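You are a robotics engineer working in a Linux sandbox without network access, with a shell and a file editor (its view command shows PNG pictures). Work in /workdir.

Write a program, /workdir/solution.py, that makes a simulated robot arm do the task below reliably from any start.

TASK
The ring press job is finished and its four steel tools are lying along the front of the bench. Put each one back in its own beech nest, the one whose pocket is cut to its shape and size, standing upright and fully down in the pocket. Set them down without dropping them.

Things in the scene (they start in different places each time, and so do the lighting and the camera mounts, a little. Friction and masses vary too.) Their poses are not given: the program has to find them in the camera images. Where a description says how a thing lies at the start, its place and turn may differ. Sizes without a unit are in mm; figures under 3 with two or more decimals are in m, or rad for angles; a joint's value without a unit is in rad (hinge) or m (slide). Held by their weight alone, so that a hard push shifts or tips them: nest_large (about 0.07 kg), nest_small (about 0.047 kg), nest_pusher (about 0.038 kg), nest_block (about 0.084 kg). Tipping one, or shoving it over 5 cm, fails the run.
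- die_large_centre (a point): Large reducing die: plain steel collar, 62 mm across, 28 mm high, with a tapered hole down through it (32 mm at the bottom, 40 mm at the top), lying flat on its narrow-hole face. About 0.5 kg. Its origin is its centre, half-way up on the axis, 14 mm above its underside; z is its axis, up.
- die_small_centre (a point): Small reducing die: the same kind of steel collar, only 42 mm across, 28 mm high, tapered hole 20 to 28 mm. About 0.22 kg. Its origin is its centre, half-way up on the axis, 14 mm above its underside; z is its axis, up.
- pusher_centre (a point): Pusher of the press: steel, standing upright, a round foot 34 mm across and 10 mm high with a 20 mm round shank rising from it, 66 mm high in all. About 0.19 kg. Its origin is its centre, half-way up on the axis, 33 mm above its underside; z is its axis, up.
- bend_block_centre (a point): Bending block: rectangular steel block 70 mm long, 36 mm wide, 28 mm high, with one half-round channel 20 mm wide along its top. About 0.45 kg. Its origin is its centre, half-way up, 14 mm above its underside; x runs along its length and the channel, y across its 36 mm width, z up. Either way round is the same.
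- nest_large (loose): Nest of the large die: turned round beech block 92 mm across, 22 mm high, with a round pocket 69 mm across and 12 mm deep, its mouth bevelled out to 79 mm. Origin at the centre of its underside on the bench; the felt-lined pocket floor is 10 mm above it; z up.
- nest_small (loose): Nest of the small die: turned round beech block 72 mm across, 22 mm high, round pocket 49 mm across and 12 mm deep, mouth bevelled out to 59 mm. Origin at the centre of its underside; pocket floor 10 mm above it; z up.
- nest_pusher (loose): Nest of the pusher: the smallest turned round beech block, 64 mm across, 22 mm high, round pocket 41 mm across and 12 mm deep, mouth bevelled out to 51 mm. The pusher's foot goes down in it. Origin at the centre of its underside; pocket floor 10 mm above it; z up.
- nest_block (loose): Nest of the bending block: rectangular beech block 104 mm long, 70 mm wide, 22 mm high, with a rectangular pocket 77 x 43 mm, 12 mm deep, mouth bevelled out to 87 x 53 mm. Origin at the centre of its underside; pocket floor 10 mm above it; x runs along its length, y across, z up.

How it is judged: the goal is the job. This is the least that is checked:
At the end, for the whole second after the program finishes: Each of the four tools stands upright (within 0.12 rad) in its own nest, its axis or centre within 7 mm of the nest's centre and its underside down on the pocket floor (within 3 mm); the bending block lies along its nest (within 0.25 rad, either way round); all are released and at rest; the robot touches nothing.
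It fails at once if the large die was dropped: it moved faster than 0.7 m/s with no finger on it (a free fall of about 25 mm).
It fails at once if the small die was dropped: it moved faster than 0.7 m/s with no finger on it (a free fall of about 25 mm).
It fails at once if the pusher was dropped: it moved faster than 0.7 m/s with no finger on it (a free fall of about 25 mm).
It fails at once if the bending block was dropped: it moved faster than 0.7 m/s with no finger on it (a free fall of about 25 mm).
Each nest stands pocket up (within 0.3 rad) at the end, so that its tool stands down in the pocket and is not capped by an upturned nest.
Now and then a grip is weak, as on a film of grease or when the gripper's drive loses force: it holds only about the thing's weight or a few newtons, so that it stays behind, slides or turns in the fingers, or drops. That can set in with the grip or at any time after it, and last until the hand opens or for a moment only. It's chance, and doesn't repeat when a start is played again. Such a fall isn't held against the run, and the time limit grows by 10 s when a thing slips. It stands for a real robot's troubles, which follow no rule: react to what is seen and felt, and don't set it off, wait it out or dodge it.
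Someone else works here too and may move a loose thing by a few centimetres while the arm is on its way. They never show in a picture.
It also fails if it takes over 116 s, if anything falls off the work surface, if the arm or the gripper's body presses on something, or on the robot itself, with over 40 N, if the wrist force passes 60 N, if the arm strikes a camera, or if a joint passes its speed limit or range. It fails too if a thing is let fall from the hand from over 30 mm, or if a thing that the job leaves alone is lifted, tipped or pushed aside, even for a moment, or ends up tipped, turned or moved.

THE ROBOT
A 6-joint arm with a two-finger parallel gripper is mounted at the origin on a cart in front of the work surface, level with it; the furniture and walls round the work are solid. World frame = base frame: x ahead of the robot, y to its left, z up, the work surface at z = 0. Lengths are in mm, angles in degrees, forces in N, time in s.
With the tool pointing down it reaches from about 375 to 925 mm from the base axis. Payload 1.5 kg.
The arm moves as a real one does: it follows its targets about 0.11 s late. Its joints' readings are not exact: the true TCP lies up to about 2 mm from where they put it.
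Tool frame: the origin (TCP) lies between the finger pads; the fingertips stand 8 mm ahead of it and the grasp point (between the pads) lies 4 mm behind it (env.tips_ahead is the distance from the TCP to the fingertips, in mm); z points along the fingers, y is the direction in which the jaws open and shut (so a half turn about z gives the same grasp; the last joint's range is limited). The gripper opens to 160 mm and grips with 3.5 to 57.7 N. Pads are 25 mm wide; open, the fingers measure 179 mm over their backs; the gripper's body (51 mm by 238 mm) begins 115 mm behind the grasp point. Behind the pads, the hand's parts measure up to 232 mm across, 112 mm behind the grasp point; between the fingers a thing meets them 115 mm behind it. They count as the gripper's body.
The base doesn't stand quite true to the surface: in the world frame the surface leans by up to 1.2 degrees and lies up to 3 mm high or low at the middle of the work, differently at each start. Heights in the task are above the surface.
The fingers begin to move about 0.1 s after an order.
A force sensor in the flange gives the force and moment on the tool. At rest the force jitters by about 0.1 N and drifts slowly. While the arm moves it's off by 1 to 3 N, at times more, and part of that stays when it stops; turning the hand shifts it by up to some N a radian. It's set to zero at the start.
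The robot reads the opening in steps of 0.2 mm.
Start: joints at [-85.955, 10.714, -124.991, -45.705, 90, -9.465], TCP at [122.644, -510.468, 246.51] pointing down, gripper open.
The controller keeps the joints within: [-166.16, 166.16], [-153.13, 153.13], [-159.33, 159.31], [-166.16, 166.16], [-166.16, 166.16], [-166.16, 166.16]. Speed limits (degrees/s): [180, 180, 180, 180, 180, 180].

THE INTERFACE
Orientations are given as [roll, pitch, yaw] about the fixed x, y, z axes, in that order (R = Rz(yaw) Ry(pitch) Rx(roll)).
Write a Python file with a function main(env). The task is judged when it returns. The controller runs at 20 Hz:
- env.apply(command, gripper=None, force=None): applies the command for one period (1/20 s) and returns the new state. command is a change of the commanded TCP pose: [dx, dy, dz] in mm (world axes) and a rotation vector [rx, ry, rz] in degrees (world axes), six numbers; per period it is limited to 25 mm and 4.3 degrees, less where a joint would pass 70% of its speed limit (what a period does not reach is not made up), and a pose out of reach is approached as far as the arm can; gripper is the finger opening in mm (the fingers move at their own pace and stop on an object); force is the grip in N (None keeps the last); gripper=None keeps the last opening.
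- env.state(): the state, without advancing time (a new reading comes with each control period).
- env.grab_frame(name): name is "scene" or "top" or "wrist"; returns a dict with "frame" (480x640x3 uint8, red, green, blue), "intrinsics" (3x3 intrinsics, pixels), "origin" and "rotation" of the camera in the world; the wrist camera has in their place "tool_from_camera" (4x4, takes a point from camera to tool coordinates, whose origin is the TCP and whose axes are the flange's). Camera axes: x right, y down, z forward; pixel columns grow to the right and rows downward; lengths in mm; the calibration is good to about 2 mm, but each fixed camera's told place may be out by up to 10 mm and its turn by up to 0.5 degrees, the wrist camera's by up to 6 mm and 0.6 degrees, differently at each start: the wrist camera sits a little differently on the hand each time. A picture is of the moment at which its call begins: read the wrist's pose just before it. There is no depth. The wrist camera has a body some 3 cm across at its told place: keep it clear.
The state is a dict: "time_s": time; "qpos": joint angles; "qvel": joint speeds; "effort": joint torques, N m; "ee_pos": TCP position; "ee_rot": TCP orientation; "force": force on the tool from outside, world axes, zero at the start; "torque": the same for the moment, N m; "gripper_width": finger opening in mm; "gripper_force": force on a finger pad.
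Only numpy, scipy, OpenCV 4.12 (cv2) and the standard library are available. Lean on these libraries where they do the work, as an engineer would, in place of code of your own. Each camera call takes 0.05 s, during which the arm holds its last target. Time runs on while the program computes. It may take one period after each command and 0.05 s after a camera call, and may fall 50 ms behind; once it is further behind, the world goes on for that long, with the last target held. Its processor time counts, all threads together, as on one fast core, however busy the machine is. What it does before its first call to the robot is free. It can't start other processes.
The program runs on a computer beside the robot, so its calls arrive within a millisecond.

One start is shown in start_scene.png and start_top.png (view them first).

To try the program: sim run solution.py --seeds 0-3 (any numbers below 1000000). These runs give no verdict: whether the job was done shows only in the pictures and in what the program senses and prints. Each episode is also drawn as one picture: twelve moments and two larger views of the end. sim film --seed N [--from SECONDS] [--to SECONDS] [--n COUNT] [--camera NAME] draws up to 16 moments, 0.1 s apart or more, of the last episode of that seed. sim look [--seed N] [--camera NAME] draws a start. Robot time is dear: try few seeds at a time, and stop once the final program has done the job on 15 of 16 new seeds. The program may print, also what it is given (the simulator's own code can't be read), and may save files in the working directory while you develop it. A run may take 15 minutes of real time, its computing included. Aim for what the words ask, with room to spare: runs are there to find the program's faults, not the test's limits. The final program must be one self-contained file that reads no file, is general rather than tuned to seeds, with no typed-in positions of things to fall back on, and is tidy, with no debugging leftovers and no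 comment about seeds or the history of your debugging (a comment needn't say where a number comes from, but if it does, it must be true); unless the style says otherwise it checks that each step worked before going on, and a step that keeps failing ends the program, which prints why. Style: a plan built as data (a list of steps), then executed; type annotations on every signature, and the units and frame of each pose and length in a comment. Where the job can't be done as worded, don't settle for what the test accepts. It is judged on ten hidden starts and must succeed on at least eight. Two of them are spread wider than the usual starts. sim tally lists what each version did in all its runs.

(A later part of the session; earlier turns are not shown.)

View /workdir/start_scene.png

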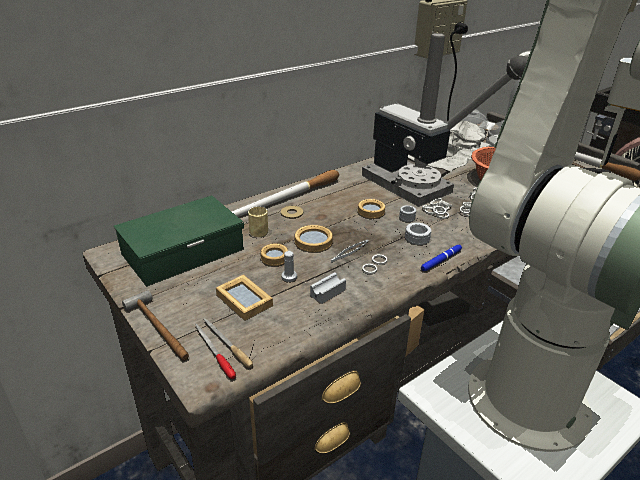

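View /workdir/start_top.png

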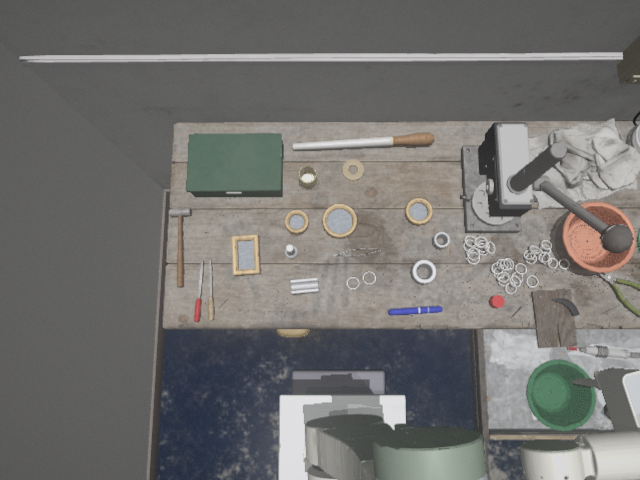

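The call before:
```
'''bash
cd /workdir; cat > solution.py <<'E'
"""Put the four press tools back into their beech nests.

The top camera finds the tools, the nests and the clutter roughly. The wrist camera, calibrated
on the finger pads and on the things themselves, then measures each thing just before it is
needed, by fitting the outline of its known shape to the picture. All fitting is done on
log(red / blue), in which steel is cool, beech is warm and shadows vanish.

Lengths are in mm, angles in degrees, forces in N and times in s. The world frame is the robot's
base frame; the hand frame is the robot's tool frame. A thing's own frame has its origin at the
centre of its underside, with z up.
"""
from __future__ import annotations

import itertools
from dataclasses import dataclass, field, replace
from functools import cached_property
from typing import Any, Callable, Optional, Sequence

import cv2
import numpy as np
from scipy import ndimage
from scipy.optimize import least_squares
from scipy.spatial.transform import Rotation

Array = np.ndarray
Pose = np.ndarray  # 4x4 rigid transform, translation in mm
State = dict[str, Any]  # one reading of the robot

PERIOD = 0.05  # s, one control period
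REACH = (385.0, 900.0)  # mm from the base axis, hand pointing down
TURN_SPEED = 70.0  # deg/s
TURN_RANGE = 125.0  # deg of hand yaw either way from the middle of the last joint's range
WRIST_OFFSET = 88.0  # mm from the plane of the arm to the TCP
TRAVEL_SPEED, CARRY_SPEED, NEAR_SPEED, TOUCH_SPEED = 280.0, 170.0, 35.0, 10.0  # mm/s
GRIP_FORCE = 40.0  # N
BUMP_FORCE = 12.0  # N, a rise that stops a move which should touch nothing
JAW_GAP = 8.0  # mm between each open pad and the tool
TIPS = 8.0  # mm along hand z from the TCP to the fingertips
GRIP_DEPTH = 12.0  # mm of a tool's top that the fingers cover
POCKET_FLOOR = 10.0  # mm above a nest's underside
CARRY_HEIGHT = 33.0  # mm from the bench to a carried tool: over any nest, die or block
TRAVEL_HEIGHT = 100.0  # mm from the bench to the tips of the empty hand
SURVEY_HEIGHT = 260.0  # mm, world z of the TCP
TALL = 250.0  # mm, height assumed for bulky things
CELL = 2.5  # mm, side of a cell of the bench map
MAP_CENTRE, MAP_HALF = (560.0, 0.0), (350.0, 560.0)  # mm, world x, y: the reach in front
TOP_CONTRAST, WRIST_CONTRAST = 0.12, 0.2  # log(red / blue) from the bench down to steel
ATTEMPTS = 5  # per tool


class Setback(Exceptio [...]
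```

View /workdir/m.png

View /workdir/m2.png

```text
0 0.38 0.02 [0.81 0.87 0.85 0.84 0.9  0.92 0.83 0.93]
1 0.37 0.02 [0.84 0.87 0.86 0.87 0.88 0.88 0.86 0.92]
2 0.37 0.02 [0.8  0.79 0.78 0.83 0.9  0.84 0.84 0.87]
3 0.36 0.02 [0.83 0.85 0.83 0.83 0.88 0.81 0.86 0.89]
4 0.38 0.02 [0.82 0.86 0.84 0.85 0.89 0.87 0.86 0.93]
5 0.37 0.02 [0.75 0.78 0.76 0.77 0.85 0.84 0.84 0.92]
6 0.36 0.02 [0.79 0.82 0.78 0.84 0.88 0.89 0.87 0.88]
7 0.37 0.02 [0.88 0.88 0.91 0.92 0.88 0.89 0.8  0.94]
8 0.38 0.02 [0.83 0.77 0.76 0.81 0.9  0.9  0.85 0.89]
9 0.38 0.02 [0.81 0.78 0.8  0.83 0.88 0.8  0.86 0.93]
10 0.37 0.02 [0.81 0.78 0.78 0.82 0.89 0.85 0.84 0.9 ]
11 0.38 0.02 [0.83 0.82 0.83 0.83 0.93 0.87 0.79 0.94]
12 0.37 0.02 [0.78 0.78 0.8  0.79 0.86 0.87 0.8  0.85]
13 0.37 0.02 [0.88 0.87 0.88 0.88 0.91 0.87 0.86 0.92]
14 0.38 0.02 [0.82 0.84 0.83 0.86 0.88 0.86 0.86 0.95]
15 0.38 0.02 [0.82 0.87 0.86 0.85 0.87 0.92 0.88 0.93]
16 0.37 0.02 [0.8  0.8  0.8  0.81 0.83 0.87 0.8  0.91]
17 0.37 0.02 [0.86 0.88 0.88 0.87 0.88 0.93 0.91 0.94]
18 0.38 0.02 [0.78 0.77 0.79 0.82 0.91 0.86 0.82 0.93]
19 0.38 0.02 [0.82 0.78 0.81 0.81 0.86 0.83 0.84 0.89]
20 0.37 0.02 [0.81 0.82 0.8  0.82 0.93 0.85 0.81 0.91]
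21 0.36 0.02 [0.78 0.79 0.79 0.79 0.91 0.89 0.84 0.88]
22 0.37 0.02 [0.76 0.77 0.76 0.75 0.92 0.87 0.78 0.91]
23 0.37 0.02 [0.77 0.79 0.79 0.8  0.9  0.84 0.83 0.9 ]
24 0.38 0.02 [0.82 0.85 0.84 0.85 0.91 0.9  0.82 0.92]
25 0.37 0.02 [0.81 0.81 0.8  0.83 0.91 0.8  0.81 0.86]
26 0.38 0.02 [0.8  0.8  0.8  0.8  0.89 0.89 0.83 0.89]
27 0.37 0.02 [0.78 0.79 0.82 0.82 0.89 0.84 0.79 0.93]
28 0.37 0.02 [0.84 0.85 0.84 0.87 0.88 0.89 0.86 0.91]
29 0.38 0.02 [0.79 0.81 0.82 0.83 0.93 0.88 0.85 0.93]
30 0.38 0.02 [0.8  0.82 0.81 0.81 0.88 0.85 0.76 0.93]
31 0.37 0.02 [0.82 0.81 0.81 0.85 0.86 0.88 0.81 0.91]
32 0.36 0.02 [0.8  0.83 0.85 0.82 0.87 0.88 0.83 0.89]
33 0.36 0.02 [0.76 0.81 0.8  0.82 0.85 0.86 0.79 0.92]
34 0.38 0.02 [0.84 0.86 0.86 0.82 0.86 0.91 0.84 0.9 ]
35 0.38 0.02 [0.83 0.83 0.82 0.85 0.87 0.89 0.88 0.93]
36 0.38 0.02 [0.82 0.82 0.82 0.81 0.93 0.86 0.85 0.93]
37 0.37 0.02 [0.83 0.8  0.81 0.83 0.9  0.82 0.83 0.92]
38 0.37 0.02 [0.83 0.84 0.84 0.86 0.9  0.87 0.89 0.89]
39 0.37 0.02 [0.79 0.85 0.81 0.83 0.92 0.88 0.85 0.88]
```

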